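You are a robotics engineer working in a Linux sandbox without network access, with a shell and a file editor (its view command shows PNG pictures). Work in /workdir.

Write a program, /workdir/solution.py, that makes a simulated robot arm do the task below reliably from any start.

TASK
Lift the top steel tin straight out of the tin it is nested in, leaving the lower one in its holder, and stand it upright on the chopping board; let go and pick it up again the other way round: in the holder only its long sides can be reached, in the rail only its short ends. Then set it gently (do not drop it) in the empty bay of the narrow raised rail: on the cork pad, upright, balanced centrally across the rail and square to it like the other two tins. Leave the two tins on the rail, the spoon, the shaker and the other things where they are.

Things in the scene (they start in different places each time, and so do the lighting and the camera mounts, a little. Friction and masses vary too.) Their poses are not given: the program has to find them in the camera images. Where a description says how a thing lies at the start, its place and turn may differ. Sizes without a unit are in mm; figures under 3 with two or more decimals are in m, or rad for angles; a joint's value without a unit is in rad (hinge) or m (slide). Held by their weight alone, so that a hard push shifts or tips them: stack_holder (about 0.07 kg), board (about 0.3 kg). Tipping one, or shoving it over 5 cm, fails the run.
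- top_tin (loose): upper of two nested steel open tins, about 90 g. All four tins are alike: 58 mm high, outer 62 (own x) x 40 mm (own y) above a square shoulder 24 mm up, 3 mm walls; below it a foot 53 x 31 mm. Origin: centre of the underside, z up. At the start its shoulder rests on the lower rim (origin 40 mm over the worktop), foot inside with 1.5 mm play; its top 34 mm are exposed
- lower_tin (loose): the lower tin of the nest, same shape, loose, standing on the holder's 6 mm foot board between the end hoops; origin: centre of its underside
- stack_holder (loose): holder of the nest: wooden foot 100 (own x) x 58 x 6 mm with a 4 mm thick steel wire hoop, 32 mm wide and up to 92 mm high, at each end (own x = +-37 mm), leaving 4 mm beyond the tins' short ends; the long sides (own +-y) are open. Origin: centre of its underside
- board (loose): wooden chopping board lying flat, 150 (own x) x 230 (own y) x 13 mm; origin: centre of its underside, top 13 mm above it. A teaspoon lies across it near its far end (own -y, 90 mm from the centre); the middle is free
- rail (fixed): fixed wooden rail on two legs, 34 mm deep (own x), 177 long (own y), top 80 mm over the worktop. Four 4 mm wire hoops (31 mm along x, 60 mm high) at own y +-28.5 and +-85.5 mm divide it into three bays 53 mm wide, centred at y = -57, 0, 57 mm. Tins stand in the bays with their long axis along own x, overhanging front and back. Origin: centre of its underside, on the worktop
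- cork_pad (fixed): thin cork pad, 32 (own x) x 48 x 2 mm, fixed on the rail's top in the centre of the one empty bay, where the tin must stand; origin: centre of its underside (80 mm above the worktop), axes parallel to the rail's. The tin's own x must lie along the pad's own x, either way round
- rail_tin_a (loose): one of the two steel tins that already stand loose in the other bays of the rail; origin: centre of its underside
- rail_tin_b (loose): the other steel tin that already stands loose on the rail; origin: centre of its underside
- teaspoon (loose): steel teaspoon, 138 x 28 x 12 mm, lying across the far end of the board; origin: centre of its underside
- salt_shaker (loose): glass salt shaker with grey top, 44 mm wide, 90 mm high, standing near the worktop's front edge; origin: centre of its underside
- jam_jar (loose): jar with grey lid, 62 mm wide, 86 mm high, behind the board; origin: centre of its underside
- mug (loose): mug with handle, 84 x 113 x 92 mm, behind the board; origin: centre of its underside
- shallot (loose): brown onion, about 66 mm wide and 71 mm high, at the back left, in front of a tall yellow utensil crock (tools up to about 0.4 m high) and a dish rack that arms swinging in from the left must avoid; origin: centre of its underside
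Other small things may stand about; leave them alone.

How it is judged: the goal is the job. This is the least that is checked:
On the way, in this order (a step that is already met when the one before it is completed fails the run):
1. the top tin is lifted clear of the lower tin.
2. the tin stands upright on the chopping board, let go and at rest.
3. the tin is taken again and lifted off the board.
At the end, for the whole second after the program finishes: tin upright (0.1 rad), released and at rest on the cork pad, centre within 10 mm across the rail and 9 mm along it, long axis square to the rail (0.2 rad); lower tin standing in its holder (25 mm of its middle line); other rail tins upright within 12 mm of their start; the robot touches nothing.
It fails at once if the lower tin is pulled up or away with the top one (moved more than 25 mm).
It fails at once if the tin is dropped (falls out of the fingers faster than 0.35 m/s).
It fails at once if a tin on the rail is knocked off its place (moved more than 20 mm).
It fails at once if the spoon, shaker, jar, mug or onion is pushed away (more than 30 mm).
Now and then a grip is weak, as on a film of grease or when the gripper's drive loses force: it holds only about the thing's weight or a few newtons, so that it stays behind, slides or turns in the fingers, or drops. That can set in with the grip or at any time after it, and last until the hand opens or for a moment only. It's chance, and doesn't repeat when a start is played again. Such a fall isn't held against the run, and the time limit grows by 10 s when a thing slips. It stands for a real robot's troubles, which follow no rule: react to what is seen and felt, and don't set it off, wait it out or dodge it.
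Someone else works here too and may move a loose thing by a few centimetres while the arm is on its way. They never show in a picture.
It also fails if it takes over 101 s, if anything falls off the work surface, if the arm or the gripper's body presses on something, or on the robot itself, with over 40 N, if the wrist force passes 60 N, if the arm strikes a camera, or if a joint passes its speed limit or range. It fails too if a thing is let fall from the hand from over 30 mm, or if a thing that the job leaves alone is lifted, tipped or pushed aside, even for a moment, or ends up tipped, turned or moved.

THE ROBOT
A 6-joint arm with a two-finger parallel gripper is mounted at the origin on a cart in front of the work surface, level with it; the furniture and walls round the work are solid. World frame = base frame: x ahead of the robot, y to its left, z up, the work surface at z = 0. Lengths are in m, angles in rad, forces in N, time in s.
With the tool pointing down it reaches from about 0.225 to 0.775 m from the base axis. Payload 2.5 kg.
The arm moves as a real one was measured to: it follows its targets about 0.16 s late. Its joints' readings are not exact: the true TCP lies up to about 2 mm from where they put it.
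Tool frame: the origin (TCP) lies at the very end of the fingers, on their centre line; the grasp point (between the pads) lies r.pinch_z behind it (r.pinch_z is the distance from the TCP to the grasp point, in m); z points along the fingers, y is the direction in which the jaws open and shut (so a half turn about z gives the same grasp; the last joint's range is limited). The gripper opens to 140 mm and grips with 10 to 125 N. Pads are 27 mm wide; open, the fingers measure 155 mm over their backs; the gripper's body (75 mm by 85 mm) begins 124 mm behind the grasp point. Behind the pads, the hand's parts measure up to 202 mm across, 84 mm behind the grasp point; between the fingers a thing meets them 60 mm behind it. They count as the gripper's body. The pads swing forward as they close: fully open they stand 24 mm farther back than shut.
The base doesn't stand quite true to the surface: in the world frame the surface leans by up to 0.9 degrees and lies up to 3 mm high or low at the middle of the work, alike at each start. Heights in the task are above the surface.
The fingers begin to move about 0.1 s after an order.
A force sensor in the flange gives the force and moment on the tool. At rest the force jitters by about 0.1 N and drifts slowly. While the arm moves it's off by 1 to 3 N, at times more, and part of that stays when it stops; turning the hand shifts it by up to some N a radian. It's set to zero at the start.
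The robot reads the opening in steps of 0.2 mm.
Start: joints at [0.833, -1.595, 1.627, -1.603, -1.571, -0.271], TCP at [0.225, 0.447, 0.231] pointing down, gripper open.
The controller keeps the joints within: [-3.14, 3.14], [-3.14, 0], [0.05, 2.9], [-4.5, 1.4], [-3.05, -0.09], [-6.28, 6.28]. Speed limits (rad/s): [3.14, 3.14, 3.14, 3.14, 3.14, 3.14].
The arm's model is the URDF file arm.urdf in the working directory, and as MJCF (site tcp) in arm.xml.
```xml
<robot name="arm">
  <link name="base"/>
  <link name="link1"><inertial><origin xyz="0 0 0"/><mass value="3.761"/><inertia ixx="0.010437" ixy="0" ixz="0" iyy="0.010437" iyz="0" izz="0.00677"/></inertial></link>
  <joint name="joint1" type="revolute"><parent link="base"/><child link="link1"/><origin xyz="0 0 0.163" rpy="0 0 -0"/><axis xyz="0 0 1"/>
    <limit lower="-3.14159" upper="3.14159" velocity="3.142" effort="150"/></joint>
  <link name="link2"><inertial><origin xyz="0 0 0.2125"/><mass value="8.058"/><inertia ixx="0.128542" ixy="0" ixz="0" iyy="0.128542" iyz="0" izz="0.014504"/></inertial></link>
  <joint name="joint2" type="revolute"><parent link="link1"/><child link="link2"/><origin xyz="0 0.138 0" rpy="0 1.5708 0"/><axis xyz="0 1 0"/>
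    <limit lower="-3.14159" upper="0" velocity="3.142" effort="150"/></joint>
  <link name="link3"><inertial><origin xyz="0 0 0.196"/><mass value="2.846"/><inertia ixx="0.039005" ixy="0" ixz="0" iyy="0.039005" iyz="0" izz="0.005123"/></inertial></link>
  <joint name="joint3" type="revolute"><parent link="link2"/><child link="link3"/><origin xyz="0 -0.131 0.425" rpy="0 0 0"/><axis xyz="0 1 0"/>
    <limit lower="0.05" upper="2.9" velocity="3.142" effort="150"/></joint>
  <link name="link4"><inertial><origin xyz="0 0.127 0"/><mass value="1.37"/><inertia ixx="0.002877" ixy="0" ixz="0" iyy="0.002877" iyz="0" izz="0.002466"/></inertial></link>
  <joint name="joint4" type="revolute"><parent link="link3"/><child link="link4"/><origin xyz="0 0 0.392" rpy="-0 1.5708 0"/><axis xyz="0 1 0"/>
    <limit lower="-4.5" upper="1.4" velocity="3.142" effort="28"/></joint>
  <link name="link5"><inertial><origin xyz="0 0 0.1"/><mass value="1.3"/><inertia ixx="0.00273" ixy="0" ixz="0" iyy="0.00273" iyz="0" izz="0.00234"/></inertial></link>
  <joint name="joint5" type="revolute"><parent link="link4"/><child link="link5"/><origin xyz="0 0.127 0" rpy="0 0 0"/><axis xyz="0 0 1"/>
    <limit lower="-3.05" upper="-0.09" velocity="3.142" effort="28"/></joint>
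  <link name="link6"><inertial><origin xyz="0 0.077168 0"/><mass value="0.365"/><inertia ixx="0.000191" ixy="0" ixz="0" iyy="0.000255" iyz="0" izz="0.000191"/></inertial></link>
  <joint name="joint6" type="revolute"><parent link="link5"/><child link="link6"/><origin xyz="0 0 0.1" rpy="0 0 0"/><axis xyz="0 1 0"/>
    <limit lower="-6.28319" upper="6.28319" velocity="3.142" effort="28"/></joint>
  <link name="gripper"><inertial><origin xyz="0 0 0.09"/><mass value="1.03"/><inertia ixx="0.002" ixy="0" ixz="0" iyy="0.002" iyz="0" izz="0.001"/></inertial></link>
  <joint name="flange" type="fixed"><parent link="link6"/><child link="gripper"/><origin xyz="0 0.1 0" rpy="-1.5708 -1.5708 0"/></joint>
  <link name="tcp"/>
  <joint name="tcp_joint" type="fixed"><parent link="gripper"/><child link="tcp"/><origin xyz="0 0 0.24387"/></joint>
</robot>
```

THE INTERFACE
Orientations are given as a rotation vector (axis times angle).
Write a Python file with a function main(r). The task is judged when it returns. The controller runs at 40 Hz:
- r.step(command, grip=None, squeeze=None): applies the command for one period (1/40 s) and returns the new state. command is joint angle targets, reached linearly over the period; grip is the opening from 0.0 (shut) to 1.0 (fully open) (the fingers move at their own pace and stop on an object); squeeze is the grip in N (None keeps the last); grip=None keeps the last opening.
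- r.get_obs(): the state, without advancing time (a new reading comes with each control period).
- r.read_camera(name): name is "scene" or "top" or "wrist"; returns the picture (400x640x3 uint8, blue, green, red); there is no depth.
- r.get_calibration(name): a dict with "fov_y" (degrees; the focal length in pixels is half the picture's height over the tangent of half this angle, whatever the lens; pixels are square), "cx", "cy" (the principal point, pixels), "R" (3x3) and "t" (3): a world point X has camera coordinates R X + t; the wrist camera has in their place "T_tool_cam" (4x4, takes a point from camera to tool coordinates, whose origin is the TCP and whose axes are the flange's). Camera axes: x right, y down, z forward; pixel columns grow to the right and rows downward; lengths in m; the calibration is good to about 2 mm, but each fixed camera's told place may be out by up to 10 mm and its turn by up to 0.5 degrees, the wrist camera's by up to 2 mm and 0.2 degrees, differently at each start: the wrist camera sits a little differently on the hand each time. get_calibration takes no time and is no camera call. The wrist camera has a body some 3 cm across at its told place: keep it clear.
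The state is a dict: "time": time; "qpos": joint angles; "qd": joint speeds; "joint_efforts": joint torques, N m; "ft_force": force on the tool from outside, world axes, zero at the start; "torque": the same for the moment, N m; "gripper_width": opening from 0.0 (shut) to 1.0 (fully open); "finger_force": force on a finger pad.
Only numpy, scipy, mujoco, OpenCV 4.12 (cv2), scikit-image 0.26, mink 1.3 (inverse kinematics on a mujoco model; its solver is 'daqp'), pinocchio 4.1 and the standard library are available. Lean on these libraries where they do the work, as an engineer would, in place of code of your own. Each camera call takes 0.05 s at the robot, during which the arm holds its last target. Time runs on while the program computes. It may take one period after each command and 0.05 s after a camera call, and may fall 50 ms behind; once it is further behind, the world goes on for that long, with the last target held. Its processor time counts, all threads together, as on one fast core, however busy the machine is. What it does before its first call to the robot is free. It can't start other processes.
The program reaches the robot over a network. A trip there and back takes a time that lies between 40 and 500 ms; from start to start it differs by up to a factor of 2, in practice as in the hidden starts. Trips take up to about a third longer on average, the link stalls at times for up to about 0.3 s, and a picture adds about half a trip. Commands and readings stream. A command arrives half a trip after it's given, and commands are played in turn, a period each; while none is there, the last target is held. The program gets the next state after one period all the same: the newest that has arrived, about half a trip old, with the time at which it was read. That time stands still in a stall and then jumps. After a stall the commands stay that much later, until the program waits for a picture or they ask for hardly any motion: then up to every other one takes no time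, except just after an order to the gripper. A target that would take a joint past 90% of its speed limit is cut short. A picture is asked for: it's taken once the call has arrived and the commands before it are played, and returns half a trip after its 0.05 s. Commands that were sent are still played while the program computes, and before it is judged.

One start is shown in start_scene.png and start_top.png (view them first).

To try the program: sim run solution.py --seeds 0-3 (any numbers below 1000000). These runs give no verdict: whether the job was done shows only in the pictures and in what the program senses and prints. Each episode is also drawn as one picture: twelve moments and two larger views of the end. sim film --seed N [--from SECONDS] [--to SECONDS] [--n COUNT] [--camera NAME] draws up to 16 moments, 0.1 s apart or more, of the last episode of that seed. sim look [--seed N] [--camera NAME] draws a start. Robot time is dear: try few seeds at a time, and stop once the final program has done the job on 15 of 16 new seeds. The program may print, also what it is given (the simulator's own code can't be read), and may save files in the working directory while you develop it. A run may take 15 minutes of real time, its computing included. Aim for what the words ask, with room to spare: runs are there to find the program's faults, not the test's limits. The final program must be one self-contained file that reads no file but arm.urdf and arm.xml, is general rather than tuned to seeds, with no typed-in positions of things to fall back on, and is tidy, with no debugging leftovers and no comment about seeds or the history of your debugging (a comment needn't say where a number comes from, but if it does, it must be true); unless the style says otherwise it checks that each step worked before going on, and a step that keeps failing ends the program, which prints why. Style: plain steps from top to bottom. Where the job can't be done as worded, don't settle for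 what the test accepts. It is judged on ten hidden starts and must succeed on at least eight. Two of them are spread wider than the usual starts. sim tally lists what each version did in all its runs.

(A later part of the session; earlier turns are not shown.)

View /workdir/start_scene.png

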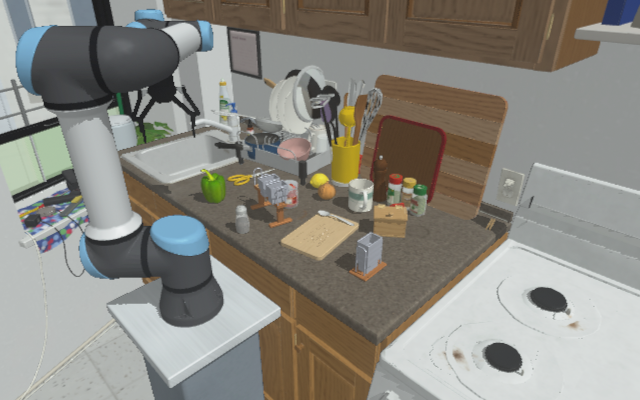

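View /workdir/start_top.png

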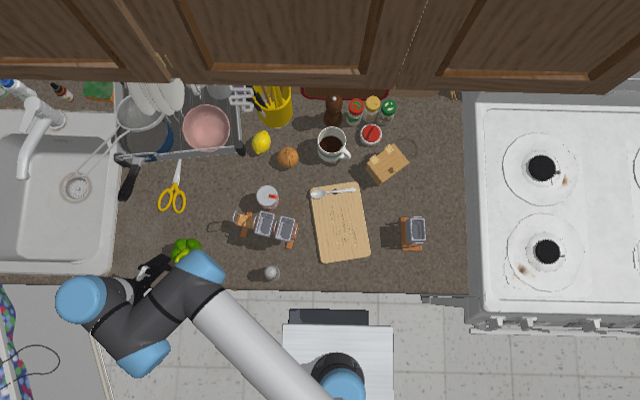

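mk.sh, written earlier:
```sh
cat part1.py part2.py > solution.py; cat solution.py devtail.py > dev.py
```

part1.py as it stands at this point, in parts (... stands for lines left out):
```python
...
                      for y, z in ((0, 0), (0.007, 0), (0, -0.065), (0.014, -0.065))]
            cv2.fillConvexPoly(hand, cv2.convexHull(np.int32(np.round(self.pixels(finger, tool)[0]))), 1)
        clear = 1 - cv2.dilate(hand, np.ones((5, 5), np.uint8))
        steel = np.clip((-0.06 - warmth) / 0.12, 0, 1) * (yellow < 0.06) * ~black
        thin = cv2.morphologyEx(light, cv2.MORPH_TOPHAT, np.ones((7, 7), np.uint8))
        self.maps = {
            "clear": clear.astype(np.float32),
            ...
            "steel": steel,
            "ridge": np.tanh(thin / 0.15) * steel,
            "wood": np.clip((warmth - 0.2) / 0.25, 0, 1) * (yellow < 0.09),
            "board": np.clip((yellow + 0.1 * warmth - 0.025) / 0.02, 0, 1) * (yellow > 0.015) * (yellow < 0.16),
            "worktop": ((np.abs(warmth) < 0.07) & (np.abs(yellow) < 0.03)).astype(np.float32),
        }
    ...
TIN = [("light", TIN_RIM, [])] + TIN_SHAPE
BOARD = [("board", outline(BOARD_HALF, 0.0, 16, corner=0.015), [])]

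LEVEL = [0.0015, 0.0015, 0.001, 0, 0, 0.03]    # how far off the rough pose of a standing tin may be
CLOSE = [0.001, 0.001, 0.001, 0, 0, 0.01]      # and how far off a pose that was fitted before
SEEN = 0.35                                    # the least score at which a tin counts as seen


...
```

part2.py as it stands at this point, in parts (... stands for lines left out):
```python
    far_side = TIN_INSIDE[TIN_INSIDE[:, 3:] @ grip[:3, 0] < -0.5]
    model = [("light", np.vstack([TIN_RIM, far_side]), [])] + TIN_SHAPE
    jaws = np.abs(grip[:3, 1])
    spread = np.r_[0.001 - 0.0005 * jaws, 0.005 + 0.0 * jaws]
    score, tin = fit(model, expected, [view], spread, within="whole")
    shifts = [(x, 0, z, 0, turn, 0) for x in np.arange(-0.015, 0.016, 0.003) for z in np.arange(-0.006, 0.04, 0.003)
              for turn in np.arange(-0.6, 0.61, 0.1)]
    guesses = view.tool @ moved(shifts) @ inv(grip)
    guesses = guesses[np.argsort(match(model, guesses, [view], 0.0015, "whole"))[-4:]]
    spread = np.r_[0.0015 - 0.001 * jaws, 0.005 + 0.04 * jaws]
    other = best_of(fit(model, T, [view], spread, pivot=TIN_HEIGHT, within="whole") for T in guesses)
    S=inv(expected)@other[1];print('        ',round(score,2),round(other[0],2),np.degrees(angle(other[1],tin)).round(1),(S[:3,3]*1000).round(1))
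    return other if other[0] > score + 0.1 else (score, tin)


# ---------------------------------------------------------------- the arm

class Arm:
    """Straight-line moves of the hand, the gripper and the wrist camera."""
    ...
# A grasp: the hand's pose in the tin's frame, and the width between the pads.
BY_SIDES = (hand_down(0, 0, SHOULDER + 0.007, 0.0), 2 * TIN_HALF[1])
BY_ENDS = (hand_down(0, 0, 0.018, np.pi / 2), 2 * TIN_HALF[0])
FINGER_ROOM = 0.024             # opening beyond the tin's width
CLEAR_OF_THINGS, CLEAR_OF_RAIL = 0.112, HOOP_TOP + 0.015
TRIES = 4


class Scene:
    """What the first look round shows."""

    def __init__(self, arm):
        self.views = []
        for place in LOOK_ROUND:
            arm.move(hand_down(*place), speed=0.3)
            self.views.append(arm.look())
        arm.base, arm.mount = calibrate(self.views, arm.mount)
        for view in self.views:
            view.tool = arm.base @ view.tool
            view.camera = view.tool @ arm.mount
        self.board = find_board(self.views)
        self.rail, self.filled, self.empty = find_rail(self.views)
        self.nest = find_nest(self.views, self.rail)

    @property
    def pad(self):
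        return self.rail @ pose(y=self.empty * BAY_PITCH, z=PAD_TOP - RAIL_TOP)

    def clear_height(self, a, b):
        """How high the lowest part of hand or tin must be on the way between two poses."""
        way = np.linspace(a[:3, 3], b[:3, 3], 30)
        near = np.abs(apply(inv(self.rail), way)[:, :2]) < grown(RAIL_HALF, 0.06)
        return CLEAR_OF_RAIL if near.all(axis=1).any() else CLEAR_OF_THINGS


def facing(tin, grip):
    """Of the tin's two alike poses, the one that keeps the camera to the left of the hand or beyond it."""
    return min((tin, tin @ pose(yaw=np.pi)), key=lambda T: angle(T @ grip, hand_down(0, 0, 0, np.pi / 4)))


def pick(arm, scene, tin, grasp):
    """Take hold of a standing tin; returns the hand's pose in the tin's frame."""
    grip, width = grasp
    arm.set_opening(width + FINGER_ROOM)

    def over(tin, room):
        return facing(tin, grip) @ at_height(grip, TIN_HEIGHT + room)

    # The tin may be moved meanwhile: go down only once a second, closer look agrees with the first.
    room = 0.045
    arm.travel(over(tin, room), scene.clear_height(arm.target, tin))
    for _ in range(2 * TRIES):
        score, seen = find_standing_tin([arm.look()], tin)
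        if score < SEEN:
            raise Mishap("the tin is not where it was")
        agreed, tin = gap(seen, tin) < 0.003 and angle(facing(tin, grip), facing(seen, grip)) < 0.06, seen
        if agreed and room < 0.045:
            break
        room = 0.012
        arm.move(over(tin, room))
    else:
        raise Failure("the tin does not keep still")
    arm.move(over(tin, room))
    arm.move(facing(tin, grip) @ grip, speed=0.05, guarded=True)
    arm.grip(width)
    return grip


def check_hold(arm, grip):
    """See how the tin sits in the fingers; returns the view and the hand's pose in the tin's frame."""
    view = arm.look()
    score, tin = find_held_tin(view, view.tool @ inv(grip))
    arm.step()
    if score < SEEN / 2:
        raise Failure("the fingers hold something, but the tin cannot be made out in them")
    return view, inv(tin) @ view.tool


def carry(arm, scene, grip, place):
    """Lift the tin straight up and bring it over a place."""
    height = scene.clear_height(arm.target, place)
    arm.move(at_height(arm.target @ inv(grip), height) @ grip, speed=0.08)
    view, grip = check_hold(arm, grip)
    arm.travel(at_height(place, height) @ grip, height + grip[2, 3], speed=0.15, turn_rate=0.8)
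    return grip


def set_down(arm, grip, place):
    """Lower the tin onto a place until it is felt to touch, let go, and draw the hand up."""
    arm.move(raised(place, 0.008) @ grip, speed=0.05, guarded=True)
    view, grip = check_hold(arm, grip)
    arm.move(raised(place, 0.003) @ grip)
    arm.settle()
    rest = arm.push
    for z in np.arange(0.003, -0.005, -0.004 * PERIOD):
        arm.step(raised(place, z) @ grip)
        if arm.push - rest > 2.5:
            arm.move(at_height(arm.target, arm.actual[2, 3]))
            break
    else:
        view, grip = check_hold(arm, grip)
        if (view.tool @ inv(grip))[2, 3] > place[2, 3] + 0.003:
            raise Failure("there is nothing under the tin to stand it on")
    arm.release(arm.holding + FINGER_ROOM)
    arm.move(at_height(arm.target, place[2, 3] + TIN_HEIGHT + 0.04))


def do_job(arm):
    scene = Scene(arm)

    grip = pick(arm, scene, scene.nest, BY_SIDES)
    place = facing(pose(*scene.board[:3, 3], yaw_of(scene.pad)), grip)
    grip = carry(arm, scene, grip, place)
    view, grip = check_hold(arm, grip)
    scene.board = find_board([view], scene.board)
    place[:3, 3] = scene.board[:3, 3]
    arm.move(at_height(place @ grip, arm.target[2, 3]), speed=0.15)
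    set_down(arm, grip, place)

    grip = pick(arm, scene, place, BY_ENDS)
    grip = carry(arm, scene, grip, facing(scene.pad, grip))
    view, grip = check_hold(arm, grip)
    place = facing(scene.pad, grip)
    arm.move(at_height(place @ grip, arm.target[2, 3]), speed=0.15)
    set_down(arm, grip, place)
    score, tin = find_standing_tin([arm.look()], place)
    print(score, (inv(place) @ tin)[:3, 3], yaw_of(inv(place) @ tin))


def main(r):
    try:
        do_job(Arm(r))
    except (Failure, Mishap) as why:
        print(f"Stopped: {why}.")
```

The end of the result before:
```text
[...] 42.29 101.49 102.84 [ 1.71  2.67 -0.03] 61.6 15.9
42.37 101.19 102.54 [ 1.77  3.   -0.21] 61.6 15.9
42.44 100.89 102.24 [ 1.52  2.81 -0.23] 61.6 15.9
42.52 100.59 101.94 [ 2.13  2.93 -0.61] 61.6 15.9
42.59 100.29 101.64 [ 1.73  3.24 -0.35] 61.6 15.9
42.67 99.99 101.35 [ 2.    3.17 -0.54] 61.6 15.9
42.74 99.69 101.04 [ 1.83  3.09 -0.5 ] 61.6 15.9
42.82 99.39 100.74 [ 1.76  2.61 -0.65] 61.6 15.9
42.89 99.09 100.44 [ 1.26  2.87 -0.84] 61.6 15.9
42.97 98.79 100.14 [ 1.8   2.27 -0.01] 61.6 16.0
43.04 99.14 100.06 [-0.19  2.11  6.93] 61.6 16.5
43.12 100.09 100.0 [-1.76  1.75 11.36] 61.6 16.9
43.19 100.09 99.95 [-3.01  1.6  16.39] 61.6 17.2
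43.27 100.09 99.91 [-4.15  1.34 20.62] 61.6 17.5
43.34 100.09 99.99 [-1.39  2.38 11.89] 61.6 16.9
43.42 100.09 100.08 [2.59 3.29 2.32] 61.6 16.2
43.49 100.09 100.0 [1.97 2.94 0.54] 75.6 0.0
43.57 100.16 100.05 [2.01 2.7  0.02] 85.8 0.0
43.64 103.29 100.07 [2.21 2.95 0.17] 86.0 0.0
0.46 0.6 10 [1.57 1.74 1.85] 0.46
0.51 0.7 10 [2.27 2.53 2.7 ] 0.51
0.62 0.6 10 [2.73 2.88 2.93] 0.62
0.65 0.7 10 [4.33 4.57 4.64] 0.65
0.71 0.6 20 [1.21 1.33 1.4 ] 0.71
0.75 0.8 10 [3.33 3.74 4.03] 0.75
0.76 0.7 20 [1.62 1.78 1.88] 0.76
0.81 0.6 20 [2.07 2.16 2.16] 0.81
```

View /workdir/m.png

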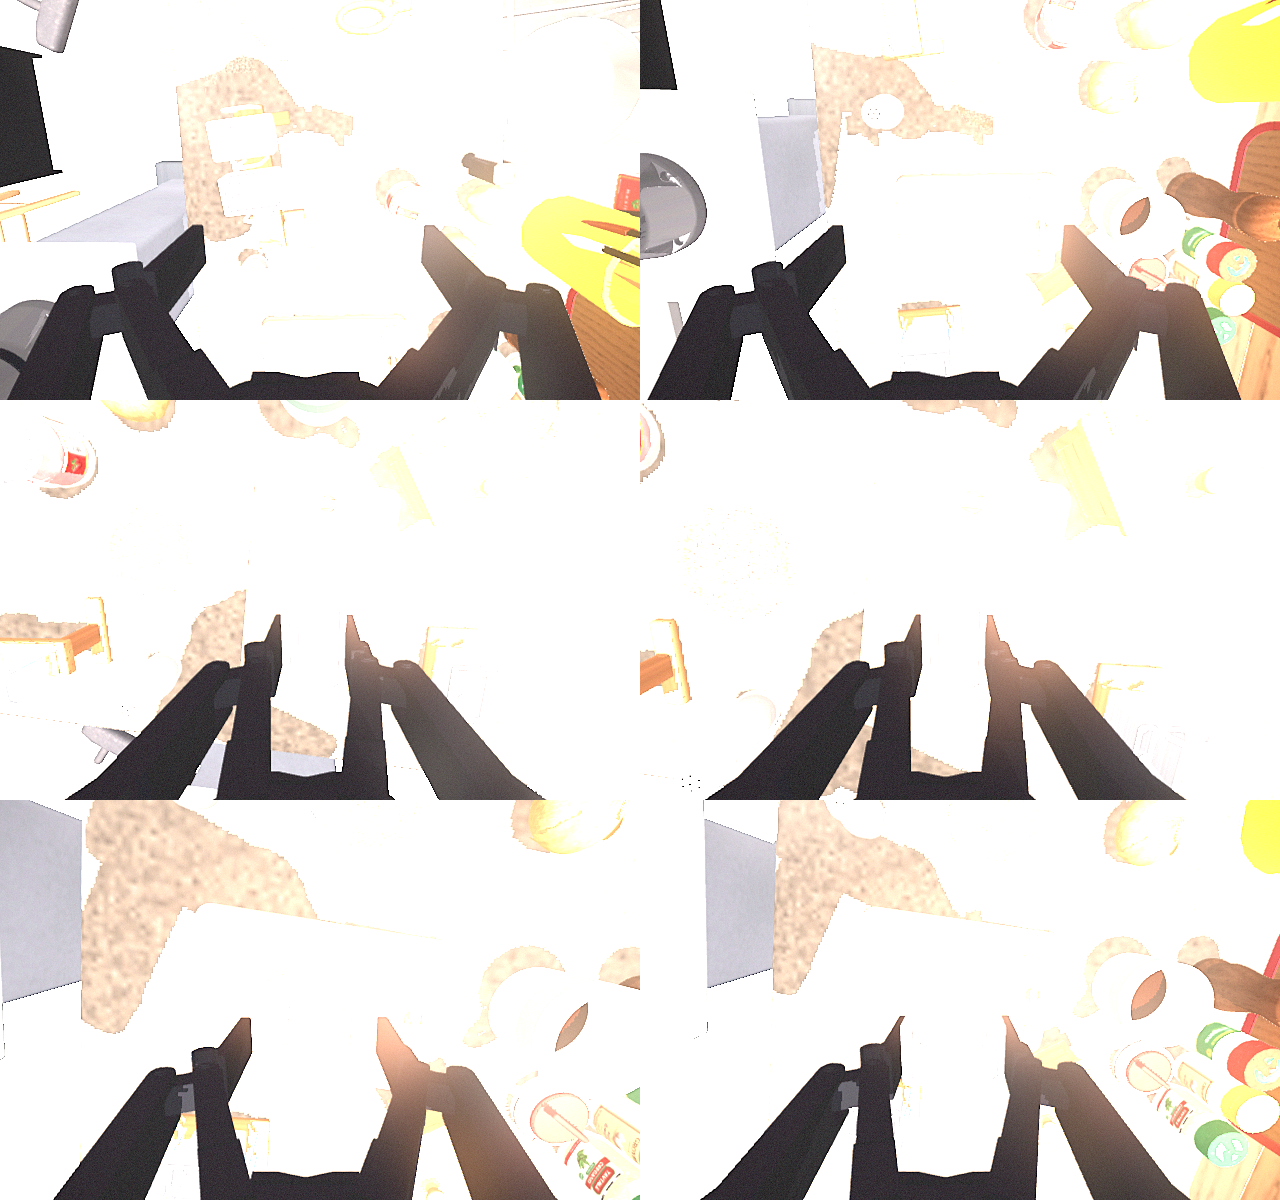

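```bash
cd /workdir; python - <<'E'
s=open('part1.py').read()
s=s.replace('''        steel = np.clip((-0.06 - warmth) / 0.12, 0, 1) * (yellow < 0.06) * ~black
''','''
        # Steel is grey where all else is brown, but the lens spreads a warm haze from the bright board.
        board = np.clip((yellow + 0.1 * warmth - 0.025) / 0.02, 0, 1) * (yellow > 0.015) * (yellow < 0.16)
        haze = 0.15 * cv2.blur(board * (image[..., 2] > 245), (101, 101))
        steel = np.clip((haze - 0.06 - warmth) / 0.12, 0, 1) * (1 - board) * (yellow < 0.06) * ~black
''').replace('''            "board": np.clip((yellow + 0.1 * warmth - 0.025) / 0.02, 0, 1) * (yellow > 0.015) * (yellow < 0.16),''','''            "board": board,''')
s=s.replace("LEVEL = [0.0015, 0.0015, 0.001, 0, 0, 0.03]    # how","LEVEL = [0.0015, 0.0015, 0.0, 0, 0, 0.03]      # how")
open('part1.py','w').write(s)

s=open('part2.py').read()
s=s.replace('''    S=inv(expected)@other[1];print('        ',round(score,2),round(other[0],2),np.degrees(angle(other[1],tin)).round(1),(S[:3,3]*1000).round(1))\n''','')
s=s.replace('''    spread = np.r_[0.001 - 0.0005 * jaws, 0.005 + 0.0 * jaws]
    score, tin = fit(model, expected, [view], spread, within="whole")''','''    score, tin = fit(model, expected, [view], [0.001, 0.001, 0.001, 0, 0, 0], within="whole")''')
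s=s.replace("0.005 + 0.04 * jaws]","0.04 * jaws]")
s=s.replace('''# ---------------------------------------------------------------- the arm
''','''# How a tin can rest on a level surface: upright, on a long side, on an end, upside down.
RESTING = [np.eye(4), moved([0, -TIN_HEIGHT / 2, TIN_HALF[1], -np.pi / 2, 0, 0]),
           moved([-TIN_HEIGHT / 2, 0, TIN_HALF[0], 0, np.pi / 2, 0]), moved([0, 0, TIN_HEIGHT, np.pi, 0, 0])]


def middle(tin):
    return tin @ pose(z=TIN_HEIGHT / 2)


def find_fallen_tin(views, likely, others):
    """A tin in any attitude: at a likely pose or where the views show new steel, but none of the others."""
    cells, starts = grid(), list(likely)
    elsewhere = np.all([np.linalg.norm(cells - T[:2, 3], axis=-1) > 0.025 for T in others], axis=0)
    shifts = np.arange(-0.012, 0.013, 0.006)
    for z in (0.0, BOARD_TOP, PAD_TOP):
        new = cv2.blur(plan_map(views, cells, "new", z + 0.025), (21, 21)) * elsewhere
        x, y = cells[np.unravel_index(new.argmax(), new.shape)]
        if new.max() < 0.4:
            continue
        level = moved([(x + dx, y + dy, z, 0, 0, yaw) for dx, dy in product(shifts, repeat=2)
                       for yaw in np.radians(np.arange(0, 180, 15))])
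        for rest in RESTING + [pose(yaw=np.pi) @ rest for rest in RESTING[1:3]]:
            guesses = level @ rest
            starts.append(guesses[match(TIN_SHAPE, guesses, views, 0.004).argmax()])
    starts = [starts[i] for i in np.argsort(match(TIN_SHAPE, np.array(starts), views, 0.004))[-8:]]
    score, tin = best_of(fit(TIN_SHAPE, T, views, LOOSE, rounds=10, pivot=TIN_HEIGHT / 2) for T in starts)
    if tilt(tin) < 0.7:
        score, tin = best_of(fit(TIN, T, views, LOOSE, rounds=10, pivot=TIN_HEIGHT / 2) for T in [tin, *likely])
    if score < SEEN:
        raise Failure("the tin is lost")
    return tin


# ---------------------------------------------------------------- the arm
''')
a=s.index('FINGER_ROOM =')
s=s[:a]+'''FINGER_ROOM = 0.024             # opening beyond the tin's width
TRIES = 4


class Scene:
    """What the first look round shows."""

    def __init__(self, arm):
        self.views = []
        for place in LOOK_ROUND:
            arm.move(hand_down(*place), speed=0.3)
            self.views.append(arm.look())
        arm.base, arm.mount = calibrate(self.views, arm.mount)
        for view in self.views:
            view.tool = arm.base @ view.tool
            view.camera = view.tool @ arm.mount
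        self.board = find_board(self.views)
        self.rail, self.filled, empty = find_rail(self.views)
        self.pad = self.rail @ pose(y=empty * BAY_PITCH, z=PAD_TOP - RAIL_TOP)
        self.nest = find_nest(self.views, self.rail)

    def skyline(self, a, b):
        """The height of the tallest thing on the way between two poses."""
        way = np.linspace(a[:3, 3], b[:3, 3], 30)
        near = np.abs(apply(inv(self.rail), way)[:, :2]) < grown(RAIL_HALF, 0.06)
        return HOOP_TOP if near.all(axis=1).any() else NEST_Z + TIN_HEIGHT


def facing(tin, grip):
    """Of the tin's two alike poses, the one that keeps the camera to the left of the hand or beyond it."""
    return min((tin, tin @ pose(yaw=np.pi)), key=lambda T: angle(T @ grip, hand_down(0, 0, 0, np.pi / 4)))


def pick(arm, scene, tin, grasp):
    """Take hold of a standing tin; returns the hand's pose in the tin's frame."""
    grip, width = grasp
    arm.set_opening(width + FINGER_ROOM)

    def over(tin, room):
        return facing(tin, grip) @ at_height(grip, TIN_HEIGHT + room)

    # The tin may be moved meanwhile: go down only once a second, closer look agrees with the first.
    arm.travel(over(tin, 0.045), scene.skyline(arm.target, tin) + 0.015)
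    for looks in range(2 * TRIES):
        view = arm.look()
        score, seen = find_standing_tin([view], tin) if tilt(tin) == 0 else fit(TIN, tin, [view], CLOSE)
        if score < SEEN:
            raise Mishap("the tin is not where it was")
        agreed = gap(seen, tin) < 0.003 and angle(facing(tin, grip), facing(seen, grip)) < 0.06
        tin = seen
        arm.move(over(tin, 0.012))
        if agreed and looks > 0:
            break
    else:
        raise Failure("the tin does not keep still")
    if abs(tin[2, 3] - NEST_Z) < 0.003:
        scene.nest = tin
    arm.move(facing(tin, grip) @ grip, speed=0.05, guarded=True)
    arm.grip(width)
    return grip


def check_hold(arm, grip):
    """See how the tin sits in the fingers; returns the view and the hand's pose in the tin's frame."""
    view = arm.look()
    arm.step()
    score, tin = find_held_tin(view, view.tool @ inv(grip))
    if score < SEEN:
        raise Failure("the fingers hold something, but the tin cannot be made out in them")
    return view, inv(tin) @ view.tool


def lift(arm, grip):
    """Raise the tin a little and see that it comes along; if it slips, put it back."""
    stood = arm.target @ inv(grip)
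    arm.move(stood @ pose(z=0.015) @ grip, speed=0.03)
    _, held = check_hold(arm, grip)
    if np.linalg.norm(held[:3, 3] - grip[:3, 3]) > 0.006 or angle(held, grip) > 0.1:
        touch_down(arm, held, stood)
        raise Mishap("the tin slides in the fingers")
    return held


def carry(arm, scene, grip, place):
    """Take the tin straight up and over a place, high enough to clear everything even if it slides."""
    height = scene.skyline(arm.target, place) + TIN_HEIGHT - 0.005
    arm.move(at_height(arm.target, max(height, arm.target[2, 3])), speed=0.1)
    arm.move(at_height(facing(place, grip) @ grip, height), speed=0.15, turn_rate=0.8)


def touch_down(arm, grip, place):
    """Lower the tin its last few millimetres until it is felt to touch; returns whether it was."""
    arm.move(raised(place, 0.0025) @ grip, speed=0.02)
    arm.settle()
    rest = arm.push
    for z in np.arange(0.0025, -0.004, -0.0025 * PERIOD):
        arm.step(raised(place, z) @ grip)
        if arm.push - rest > 2.0:
            arm.move(at_height(arm.target, arm.actual[2, 3]))
            arm.settle()
            return True
    return False


def set_down(arm, grip, place):
    """Stand the tin on the place below it, let go, and draw the hand up."""
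    place = facing(place, grip)
    for _ in range(TRIES):
        arm.move(at_height(place @ grip, arm.target[2, 3]), speed=0.1)
        try:
            arm.move(raised(place, 0.008) @ grip, speed=0.05, guarded=True)
            break
        except Bump:
            _, grip = check_hold(arm, grip)
    else:
        raise Failure("something keeps getting in the way of the tin")
    _, grip = check_hold(arm, grip)
    if not touch_down(arm, grip, place):
        view, grip = check_hold(arm, grip)
        if (view.tool @ inv(grip))[2, 3] > place[2, 3] + 0.003:
            raise Failure("there is nothing under the tin to stand it on")
    arm.release(arm.holding + FINGER_ROOM)
    arm.move(arm.target @ pose(z=-(TIN_HEIGHT + 0.04 - grip[2, 3])))


def look_for_tin(arm, scene, likely):
    """After a mishap: let go, draw back, and compare views from the first look round with how they were."""
    where = arm.target
    arm.release(max(arm.opening, 2 * TIN_HALF[0]) + 0.01)
    arm.move(at_height(where, LOOK_ROUND[0][2]))
    arm.set_opening(FULL_OPENING)
    views = []
    nearest = sorted(scene.views, key=lambda view: gap(view.tool, where) + gap(view.tool, likely[0]))[:3]
    for before in sorted(nearest, key=lambda view: (angle(view.tool, where) > 0.8, gap(view.tool, where))):
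        arm.move(before.tool, speed=0.3)
        view = arm.look()
        view.maps["new"] = view.maps["steel"] * (1 - cv2.dilate(before.maps["steel"], np.ones((3, 3), np.uint8)))
        views.append(view)
    tin = find_fallen_tin(views, likely, [scene.nest] + [scene.rail @ pose(y=bay * BAY_PITCH) for bay in scene.filled])
    return pose(*tin[:3, 3], yaw_of(tin)) if tilt(tin) < 0.08 else tin


def keep_trying(arm, scene, step, tin):
    """Do a step with the tin; after a mishap, find the tin again and repeat the step."""
    for _ in range(TRIES):
        try:
            if tilt(tin) > 0.7:
                raise Failure("the tin has fallen over")
            return step(arm, scene, tin)
        except Mishap as why:
            print(f"Trying again: {why}.")
            tin = look_for_tin(arm, scene, [tin, scene.pad])
    raise Failure(f"the tin could not be brought {step.__name__.replace('_', ' ')} in {TRIES} tries")


def to_the_board(arm, scene, tin):
    """Take the tin by its long sides and stand it on the board, already square to the rail."""
    grip = lift(arm, pick(arm, scene, tin, BY_SIDES))
    carry(arm, scene, grip, pose(*scene.board[:3, 3], yaw_of(scene.pad)))
    view, grip = check_hold(arm, grip)
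    scene.board = find_board([view], scene.board)
    place = pose(*scene.board[:3, 3], yaw_of(scene.pad))
    set_down(arm, grip, place)
    score, tin = find_standing_tin([arm.look()], place)
    if score < SEEN or gap(tin, place) > 0.04:
        raise Mishap("the tin does not stand on the board")
    return tin


def to_the_rail(arm, scene, tin):
    """Take the tin by its short ends and stand it on the cork pad."""
    grip = lift(arm, pick(arm, scene, tin, BY_ENDS))
    carry(arm, scene, grip, scene.pad)
    _, grip = check_hold(arm, grip)
    set_down(arm, grip, scene.pad)
    score, tin = fit(TIN, scene.pad, [arm.look()], [0.003, 0.003, 0, 0, 0, 0.05])
    print(round(score,2),(inv(scene.pad)@tin)[:3,3]*1000,np.degrees(angle(tin, scene.pad)).round(1))
    if score < SEEN or gap(tin, scene.pad) > 0.005 or angle(tin, scene.pad) > 0.1:
        raise Mishap("the tin does not stand square in the middle of the pad")
    return tin


def main(r):
    arm = Arm(r)
    try:
        scene = Scene(arm)
        tin = keep_trying(arm, scene, to_the_board, scene.nest)
        keep_trying(arm, scene, to_the_rail, tin)
        print("Done: the tin stands on the cork pad.")
    except (Failure, Mishap) as why:
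        print(f"Stopped: {why}.")
'''
open('part2.py','w').write(s)
s=open('part1.py').read()
s=s.replace("SEEN = 0.35 ","LOOSE = [0.003, 0.003, 0.003, 0.1, 0.1, 0.1]   # and the rough pose of a fallen tin\nSEEN = 0.35 ")
open('part1.py','w').write(s)
E
sh mk.sh; sim run dev.py --seeds 2-5
```

```text
seed 2: ran (48.29 s, 4.08 s of it while the program computed)
  peaks (forces smoothed over 0.04 s; joint_speed as a share of its limit): {'wrist_N': 10.61, 'joint_speed': 0.68}
  printed:
    d/r072926_10163.pkl
      9.4 find_board <[467.2   1.9  13. ] yaw 80.8 tilt 0.0> cpu 0.3
     10.4 find_rail <[484.4 299.2  80.7] yaw 168.6 tilt 0.0> -1 1 0 cpu 1.8
     11.2 find_nest <[ 478.9 -162.6   40. ] yaw -14.0 tilt 0.0> cpu 1.4
     13.8 find_standing_tin 0.78 <[ 479.2 -162.8   40. ] yaw -13.9 tilt 0.0> cpu 0.2
     16.8 pick <[ 0.  0. 31.] yaw 0.0 tilt 0.0>
          held 0.92 change <[-0.5 -0.4 -0.4] yaw 0.0 tilt 0.0> F 14.9
          held 0.99 change <[0. 0. 0.] yaw 0.0 tilt 0.0> F 14.9
     20.6 find_board <[466.6   1.4  13. ] yaw 80.6 tilt 0.0> cpu 0.1
          held 0.92 change <[-0.   0.  -0.5] yaw 0.0 tilt 0.0> F 14.9
     27.7 set_down 
     28.5 find_standing_tin 0.81 <[466.6   1.5  13. ] yaw -11.4 tilt 0.0> cpu 0.2
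     33.9 pick <[ 0.  0. 18.] yaw 90.0 tilt 0.0>
          held 0.86 change <[0.3 0.1 0.9] yaw 0.0 tilt 0.0> F 15.8
          held 0.79 change <[0.3 0.2 0.1] yaw 0.0 tilt 0.0> F 15.8
          held 0.76 change <[-0.1  0.2  0. ] yaw -0.0 tilt 0.0> F 15.8
     46.2 set_down 
    0.88 [0.4 0.2 0. ] 0.1
    Done: the tin stands on the cork pad.
seed 3: ran (66.58 s, 4.88 s of it while the program computed)
  peaks (forces smoothed over 0.04 s; joint_speed as a share of its limit): {'wrist_N': 10.14, 'joint_speed': 0.68}
  printed:
    d/r072926_8811.pkl
      9.3 find_board <[478.3  15.8  13. ] yaw -80.3 tilt 0.0> cpu 0.4
     10.3 find_rail <[453.7 255.6  80.1] yaw 170.1 tilt 0.0> -1 1 0 cpu 1.5
     11.1 find_nest <[ 374.4 -333.2   40. ] yaw 5.0 tilt 0.0> cpu 1.3
     14.2 find_standing_tin 0.58 <[ 375.1 -333.4   40. ] yaw 3.8 tilt 0.0> cpu 0.2
     15.3 find_standing_tin 0.59 <[ 375.2 -333.3   40. ] yaw 3.5 tilt 0.0> cpu 0.2
     17.3 pick <[ 0.  0. 31.] yaw 0.0 tilt 0.0>
          held 0.63 change <[ -0.6   0.2 -15.2] yaw -0.0 tilt 0.5> F 2.4
    Trying again: the tin slides in the fingers.
     28.8 find_fallen_tin <[ 374.6 -334.1   39.5] yaw 4.1 tilt 1.0> cpu 0.4
     31.2 find_standing_tin 0.60 <[ 374.7 -333.8   39.5] yaw 4.2 tilt 0.0> cpu 0.2
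     32.3 find_standing_tin 0.56 <[ 375.1 -333.6   39.5] yaw 3.8 tilt 0.0> cpu 0.2
     34.3 pick <[ 0.  0. 31.] yaw 0.0 tilt 0.0>
          held 0.76 change <[0.1 0.  1.1] yaw -0.0 tilt 0.0> F 15.0
          held 0.67 change <[-0.5  0.  -1.2] yaw 0.0 tilt 0.0> F 15.0
     39.6 find_board <[478.1  15.2  13. ] yaw -80.4 tilt 0.0> cpu 0.2
          held 0.74 change <[-0.3 -0.  -1.1] yaw -0.0 tilt 0.0> F 15.0
     46.7 set_down 
     47.5 find_standing_tin 0.63 <[478.   15.1  13. ] yaw -9.9 tilt 0.0> cpu 0.2
     52.9 pick <[ 0.  0. 18.] yaw 90.0 tilt 0.0>
          held 0.71 change <[0.  0.2 3.1] yaw -0.0 tilt 0.0> F 15.7
          held 0.77 change <[0.  0.2 1.7] yaw 0.0 tilt 0.0> F 15.7
          held 0.69 change <[-0.1  0.6 -0.3] yaw -0.0 tilt 0.0> F 15.7
     64.4 set_down 
    0.68 [0.1 0.5 0. ] 0.2
    Done: the tin stands on the cork pad.
seed 4: ran (46.32 s, 4.51 s of it while the program computed)
  peaks (forces smoothed over 0.04 s; joint_speed as a share of its limit): {'wrist_N': 8.75, 'joint_speed': 0.68}
  printed:
    d/r072925_9428.pkl
      9.0 find_board <[477.4  89.3  13. ] yaw -88.6 tilt 0.0> cpu 0.4
     10.1 find_rail <[ 448.2 -193.9   79.9] yaw -9.3 tilt 0.0> 0 1 -1 cpu 1.8
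     10.9 find_nest <[506.1 299.4  40. ] yaw -19.8 tilt 0.0> cpu 1.3
     12.4 find_standing_tin 0.80 <[506.5 299.6  40. ] yaw -19.6 tilt 0.0> cpu 0.2
     13.5 find_standing_tin 0.78 <[506.2 299.2  40. ] yaw -18.7 tilt 0.0> cpu 0.2
     15.4 pick <[ 0.  0. 31.] yaw 0.0 tilt 0.0>
          held 0.83 change <[-0.   0.  -0.9] yaw 0.0 tilt 0.0> F 19.6
          held 0.88 change <[-1.1 -0.  -1.9] yaw -0.0 tilt 0.0> F 19.6
     19.5 find_board <[477.   88.7  13. ] yaw -88.5 tilt 0.0> cpu 0.2
          held 0.76 change <[-0.1  0.1 -0.2] yaw 0.0 tilt 0.0> F 19.6
     26.2 set_down 
     27.0 find_standing_tin 0.63 <[477.3  88.7  13. ] yaw -9.0 tilt 0.0> cpu 0.3
     29.1 find_standing_tin 0.61 <[477.1  88.8  13. ] yaw -8.7 tilt 0.0> cpu 0.2
     30.2 find_standing_tin 0.58 <[477.3  89.4  13. ] yaw -9.4 tilt 0.0> cpu 0.2
     32.3 pick <[ 0.  0. 18.] yaw 90.0 tilt 0.0>
          held 0.84 change <[ 0.3 -0.8 -1.5] yaw 0.0 tilt 0.0> F 16.0
          held 0.86 change <[-0.2  0.2  1.1] yaw -0.0 tilt 0.0> F 16.0
          held 0.85 change <[0.2 0.3 0.5] yaw -0.0 tilt 0.0> F 16.0
     44.2 set_down 
    0.77 [-0.3  0.2  0. ] 0.2
    Done: the tin stands on the cork pad.
seed 5: ran (44.39 s, 3.64 s of it while the program computed)
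  peaks (forces smoothed over 0.04 s; joint_speed as a share of its limit): {'wrist_N': 9.78, 'joint_speed': 0.68}
  printed:
    d/r072926_9253.pkl
      9.0 find_board <[461.8 -28.2  13. ] yaw 84.3 tilt 0.0> cpu 0.4
      9.9 find_rail <[ 480.6 -230.9   80.7] yaw -7.1 tilt 0.0> -1 0 1 cpu 1.6
     10.7 find_nest <[507.3 245.2  40. ] yaw 0.5 tilt 0.0> cpu 1.3
     14.8 pick <[ 0.  0. 31.] yaw 0.0 tilt 0.0>
          held 0.83 change <[-0.4 -0.1  0.4] yaw -0.0 tilt 0.0> F 14.9
          held 0.96 change <[-0.2 -0.1  1.2] yaw 0.0 tilt 0.0> F 14.9
     19.4 find_board <[461.4 -28.3  13. ] yaw 84.0 tilt 0.0> cpu 0.2
          held 0.98 change <[-0.   0.  -0.1] yaw 0.0 tilt 0.0> F 14.9
     25.8 set_down 
     26.5 find_standing_tin 0.72 <[461.2 -28.5  13. ] yaw -6.5 tilt 0.0> cpu 0.3
     31.5 pick <[ 0.  0. 18.] yaw 90.0 tilt 0.0>
          held 0.84 change <[-0.  -0.   0.1] yaw 0.0 tilt 0.0> F 15.8
          held 0.83 change <[ 0.1 -0.4 -1. ] yaw -0.0 tilt 0.0> F 15.8
          held 0.76 change <[-0.1  0.6  0.8] yaw -0.0 tilt 0.0> F 15.8
     42.4 set_down 
    0.72 [-0.1 -0.2  0. ] 0.3
    Done: the tin stands on the cork pad.
seed 2 drawn, picture: /workdir/pics/film_12_2.png
seed 3 drawn, picture: /workdir/pics/film_12_3.png
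seed 4 drawn, picture: /workdir/pics/film_12_4.png
seed 5 drawn, picture: /workdir/pics/film_12_5.png
4 run
```

View /workdir/pics/film_12_3.png

```bash
cd /workdir; sed -i 's/if tilt(tin) == 0 else/if tilt(tin) < 0.01 else/' part2.py; sh mk.sh; sim run dev.py --seeds 6-11 | grep -v -e drawn -e find_board -e ' pick ' | cut -c1-130
```

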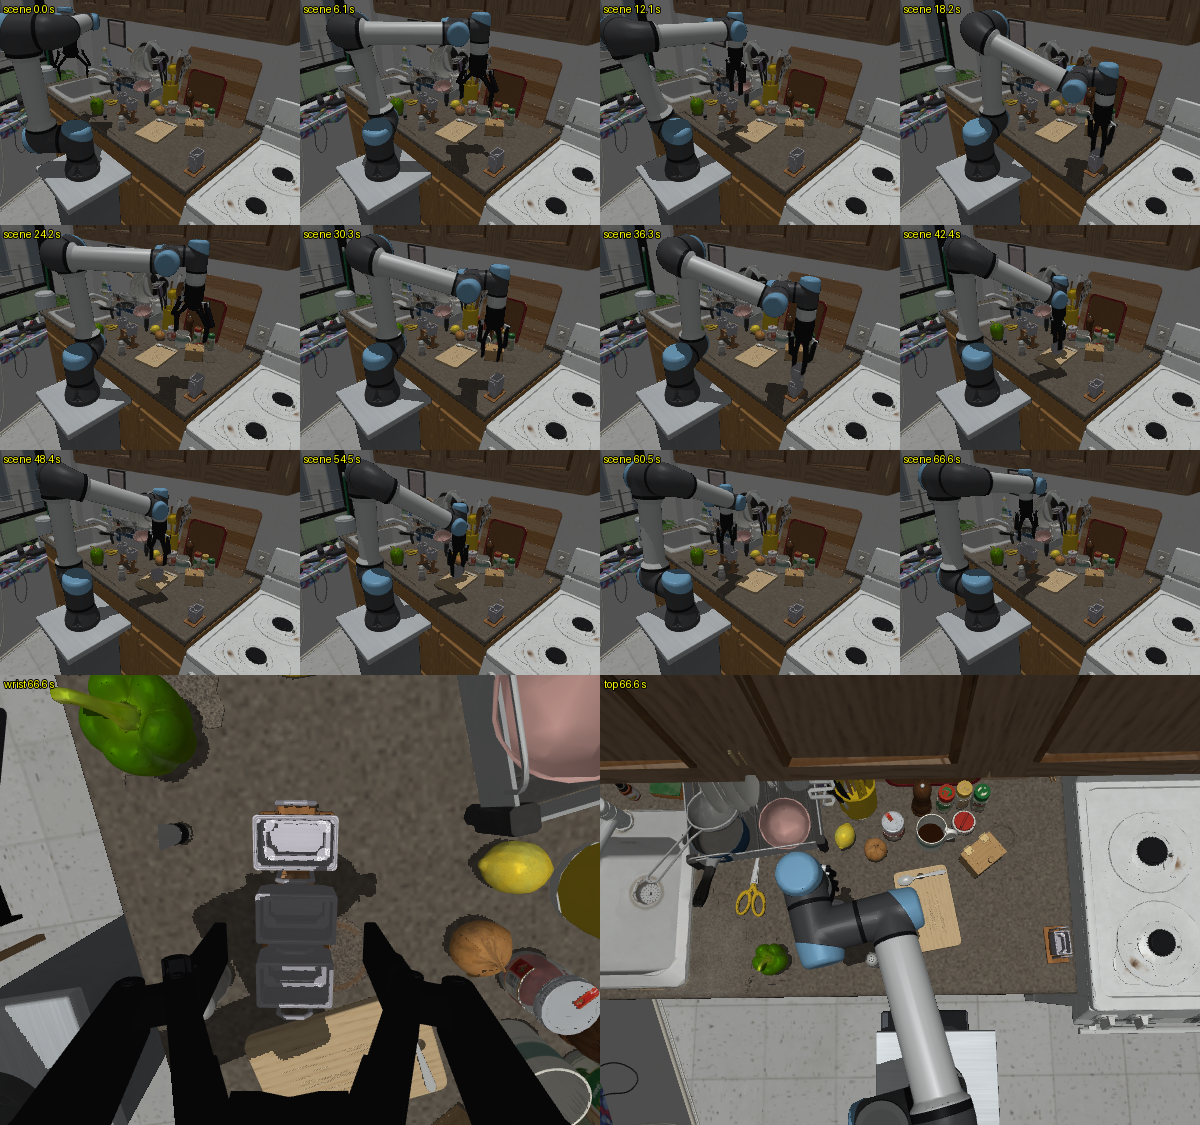

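```text
seed 6: ran (48.68 s, 4.14 s of it while the program computed)
  peaks (forces smoothed over 0.04 s; joint_speed as a share of its limit): {'wrist_N': 14.01, 'joint_speed': 0.68}
  printed:
    d/r073218_6202.pkl
     10.5 find_rail <[ 522.3 -264.9   80.6] yaw -176.5 tilt 0.0> -1 1 0 cpu 1.5
     11.2 find_nest <[416.7 256.2  40. ] yaw -2.3 tilt 0.0> cpu 1.1
     12.7 find_standing_tin 0.80 <[417.2 256.6  40. ] yaw -1.7 tilt 0.0> cpu 0.2
     13.8 find_standing_tin 0.80 <[417.1 256.5  40. ] yaw -2.8 tilt 0.0> cpu 0.2
          held 0.87 change <[ 0.2 -0.2  1.3] yaw 0.0 tilt 0.0> F 14.9
          held 0.89 change <[-0.7  0.1 -1.4] yaw -0.0 tilt 0.0> F 14.9
          held 0.90 change <[-0.2  0.1 -0.4] yaw -0.0 tilt 0.0> F 14.9
     27.0 set_down 
     27.8 find_standing_tin 0.84 <[483.8  84.   13. ] yaw 4.0 tilt 0.0> cpu 0.2
     30.0 find_standing_tin 0.61 <[483.2  84.2  13. ] yaw 4.3 tilt 0.0> cpu 0.1
     31.1 find_standing_tin 0.60 <[483.3  85.   13. ] yaw 2.3 tilt 0.0> cpu 0.2
          held 0.85 change <[ 0.2 -0.4  0.2] yaw 0.0 tilt 0.0> F 15.9
          held 0.79 change <[-0.2 -0.1 -1.6] yaw 0.0 tilt 0.0> F 15.8
          held 0.81 change <[0.  0.4 2.3] yaw -0.0 tilt 0.0> F 15.8
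     46.5 set_down 
    0.87 [ 0.1 -0.   0. ] 1.4
    Done: the tin stands on the cork pad.
seed 7: ran (50.42 s, 4.41 s of it while the program computed)
  peaks (forces smoothed over 0.04 s; joint_speed as a share of its limit): {'wrist_N': 13.41, 'joint_speed': 0.68}
  printed:
    d/r073218_6749.pkl
     10.8 find_rail <[ 448.2 -195.9   80. ] yaw 167.1 tilt 0.0> -1 1 0 cpu 1.5
     11.6 find_nest <[525.6 325.   40. ] yaw -2.4 tilt 0.0> cpu 1.1
     13.3 find_standing_tin 0.77 <[526.6 325.9  40. ] yaw -1.9 tilt 0.0> cpu 0.2
     14.5 find_standing_tin 0.76 <[525.8 325.2  40. ] yaw -1.6 tilt 0.0> cpu 0.2
          held 0.81 change <[-0.   0.1  1.5] yaw -0.0 tilt 0.0> F 14.9
          held 0.79 change <[-0.7  0.2 -1.1] yaw -0.0 tilt 0.0> F 14.8
          held 0.77 change <[-0.3  0.  -2.1] yaw 0.0 tilt 0.0> F 14.9
     29.2 set_down 
     30.0 find_standing_tin 0.62 <[444.8  63.   13. ] yaw -13.4 tilt 0.0> cpu 0.2
     32.3 find_standing_tin 0.46 <[444.4  63.3  13. ] yaw -14.6 tilt 0.0> cpu 0.1
     33.5 find_standing_tin 0.52 <[444.3  63.5  13. ] yaw -13.9 tilt 0.0> cpu 0.2
          held 0.83 change <[-0.2 -1.3 -1.5] yaw 0.0 tilt 0.0> F 16.0
          held 0.75 change <[ 0.1  0.3 -1. ] yaw -0.0 tilt 0.0> F 16.0
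          held 0.74 change <[0.1 0.7 2.6] yaw 0.0 tilt 0.0> F 16.0
     48.2 set_down 
    0.67 [0.2 0.  0. ] 0.8
    Done: the tin stands on the cork pad.
seed 8: ran (48.15 s, 4.39 s of it while the program computed)
  peaks (forces smoothed over 0.04 s; joint_speed as a share of its limit): {'wrist_N': 13.9, 'joint_speed': 0.68}
  printed:
    d/r073218_12437.pkl
     10.8 find_rail <[ 466.6 -176.8   80. ] yaw -177.7 tilt 0.0> -1 1 0 cpu 1.3
     11.6 find_nest <[451.2 273.8  40. ] yaw 17.9 tilt 0.0> cpu 1.2
     13.2 find_standing_tin 0.79 <[451.7 274.3  40. ] yaw 19.0 tilt 0.0> cpu 0.2
     14.4 find_standing_tin 0.79 <[451.2 274.2  40. ] yaw 18.7 tilt 0.0> cpu 0.2
          held 0.87 change <[ 0.2 -0.   1.8] yaw 0.0 tilt 0.0> F 14.8
          held 0.96 change <[-0.6 -0.1 -1.1] yaw -0.0 tilt 0.0> F 14.8
          held 0.95 change <[-0.3  0.2 -1.3] yaw 0.0 tilt 0.0> F 14.8
     28.3 set_down 
     29.1 find_standing_tin 0.79 <[441.5  31.7  13. ] yaw 1.6 tilt 0.0> cpu 0.2
     31.4 find_standing_tin 0.85 <[441.5  32.1  13. ] yaw 1.2 tilt 0.0> cpu 0.2
     32.7 find_standing_tin 0.86 <[441.7  32.5  13. ] yaw 0.8 tilt 0.0> cpu 0.2
          held 0.92 change <[ 0.3 -0.2  0.1] yaw 0.0 tilt 0.0> F 16.0
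          held 0.77 change <[-0.1  0.2  2.1] yaw 0.0 tilt 0.0> F 16.0
          held 0.79 change <[ 0.1  0.6 -0.5] yaw -0.0 tilt 0.0> F 16.0
     45.9 set_down 
    0.88 [0.1 1.  0. ] 0.6
    Done: the tin stands on the cork pad.
seed 9: ran (52.03 s, 4.72 s of it while the program computed)
  peaks (forces smoothed over 0.04 s; joint_speed as a share of its limit): {'wrist_N': 13.33, 'joint_speed': 0.68}
  printed:
    d/r073218_9866.pkl
     11.0 find_rail <[501.9 212.4  80.8] yaw -168.4 tilt 0.0> 0 1 -1 cpu 1.8
     12.0 find_nest <[ 454.5 -167.6   40. ] yaw 11.8 tilt 0.0> cpu 1.5
     14.4 find_standing_tin 0.79 <[ 455.4 -167.6   40. ] yaw 11.8 tilt 0.0> cpu 0.2
     15.7 find_standing_tin 0.80 <[ 455.3 -167.1   40. ] yaw 12.8 tilt 0.0> cpu 0.2
          held 0.83 change <[ 0.2 -0.1  0.8] yaw 0.0 tilt 0.0> F 14.8
          held 0.86 change <[-0.7  0.1 -0.7] yaw -0.0 tilt 0.0> F 14.8
          held 0.81 change <[-0.5 -0.2 -2.9] yaw 0.0 tilt 0.0> F 14.8
     30.0 set_down 
     30.9 find_standing_tin 0.78 <[444.8  -1.9  13. ] yaw 11.3 tilt 0.0> cpu 0.2
     33.2 find_standing_tin 0.43 <[444.5  -1.5  13. ] yaw 10.9 tilt 0.0> cpu 0.2
     34.5 find_standing_tin 0.48 <[444.8  -1.5  13. ] yaw 10.7 tilt 0.0> cpu 0.2
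          held 0.84 change <[-0.1 -0.2 -0.7] yaw -0.0 tilt 0.0> F 16.0
          held 0.85 change <[ 0.2  0.1 -0.1] yaw 0.0 tilt 0.0> F 16.0
          held 0.81 change <[-0.2  0.2  0.2] yaw -0.0 tilt 0.0> F 16.0
     49.8 set_down 
    0.84 [ 0.1 -0.   0. ] 0.3
    Done: the tin stands on the cork pad.
seed 10: ran (50.13 s, 3.95 s of it while the program computed)
  peaks (forces smoothed over 0.04 s; joint_speed as a share of its limit): {'wrist_N': 14.2, 'joint_speed': 0.68}
  printed:
    d/r073358_8034.pkl
     10.8 find_rail <[ 493.  -264.4   80.8] yaw -171.2 tilt 0.0> 0 1 -1 cpu 1.7
     11.5 find_nest <[494.2 367.7  40. ] yaw -2.5 tilt 0.0> cpu 1.2
     13.3 find_standing_tin 0.76 <[494.8 368.1  40. ] yaw -2.6 tilt 0.0> cpu 0.2
     14.6 find_standing_tin 0.76 <[494.5 367.7  40. ] yaw -2.4 tilt 0.0> cpu 0.2
          held 0.84 change <[ 0.2 -0.1  2.1] yaw 0.0 tilt 0.0> F 15.0
          held 0.92 change <[-0.4 -0.   0. ] yaw -0.0 tilt 0.0> F 15.0
          held 0.92 change <[ 0.3 -0.   0.4] yaw -0.0 tilt 0.0> F 15.0
     28.8 set_down 
     29.6 find_standing_tin 0.77 <[477.4  -2.9  13. ] yaw 8.9 tilt 0.0> cpu 0.1
     31.9 find_standing_tin 0.59 <[477.   -2.9  13. ] yaw 8.5 tilt 0.0> cpu 0.2
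     33.1 find_standing_tin 0.59 <[476.7  -2.9  13. ] yaw 10.1 tilt 0.0> cpu 0.2
          held 0.81 change <[0.  0.3 0.7] yaw 0.0 tilt 0.0> F 18.1
          held 0.76 change <[ 0.2 -0.2  0.8] yaw -0.0 tilt 0.0> F 18.1
          held 0.72 change <[-0.1  0.3 -0.6] yaw 0.0 tilt 0.0> F 18.1
     47.8 set_down 
    0.72 [ 0.3 -0.3  0. ] 0.2
    Done: the tin stands on the cork pad.
seed 11: ran (49.53 s, 3.78 s of it while the program computed)
  peaks (forces smoothed over 0.04 s; joint_speed as a share of its limit): {'wrist_N': 13.15, 'joint_speed': 0.68}
  printed:
    d/r073359_7856.pkl
     10.2 find_rail <[451.2 248.5  80.9] yaw 169.3 tilt 0.0> -1 0 1 cpu 1.6
     11.0 find_nest <[ 410.7 -283.2   40. ] yaw -15.0 tilt 0.0> cpu 1.4
     14.1 find_standing_tin 0.79 <[ 411.9 -283.8   40. ] yaw -15.4 tilt 0.0> cpu 0.2
     15.2 find_standing_tin 0.74 <[ 412.1 -283.6   40. ] yaw -15.5 tilt 0.0> cpu 0.2
          held 0.91 change <[-1.2 -0.1 -0.8] yaw 0.0 tilt 0.0> F 14.9
          held 0.96 change <[ 0.2 -0.1  0.9] yaw -0.0 tilt 0.0> F 14.9
          held 0.86 change <[-0.3  0.1 -0.2] yaw -0.0 tilt 0.0> F 14.9
     29.1 set_down 
     29.9 find_standing_tin 0.81 <[467.6  44.   13. ] yaw -10.1 tilt 0.0> cpu 0.2
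     32.0 find_standing_tin 0.94 <[467.6  44.3  13. ] yaw -10.5 tilt 0.0> cpu 0.2
     33.2 find_standing_tin 0.86 <[467.6  44.4  13. ] yaw -10.6 tilt 0.0> cpu 0.2
          held 0.93 change <[ 0.1 -0.2 -0.3] yaw 0.0 tilt 0.0> F 15.9
          held 0.89 change <[0.  0.  0.6] yaw -0.0 tilt 0.0> F 15.9
          held 0.87 change <[ 0.   0.2 -0.8] yaw -0.0 tilt 0.0> F 15.9
     47.4 set_down 
    0.85 [ 0.3 -0.3  0. ] 0.4
    Done: the tin stands on the cork pad.
6 run
```

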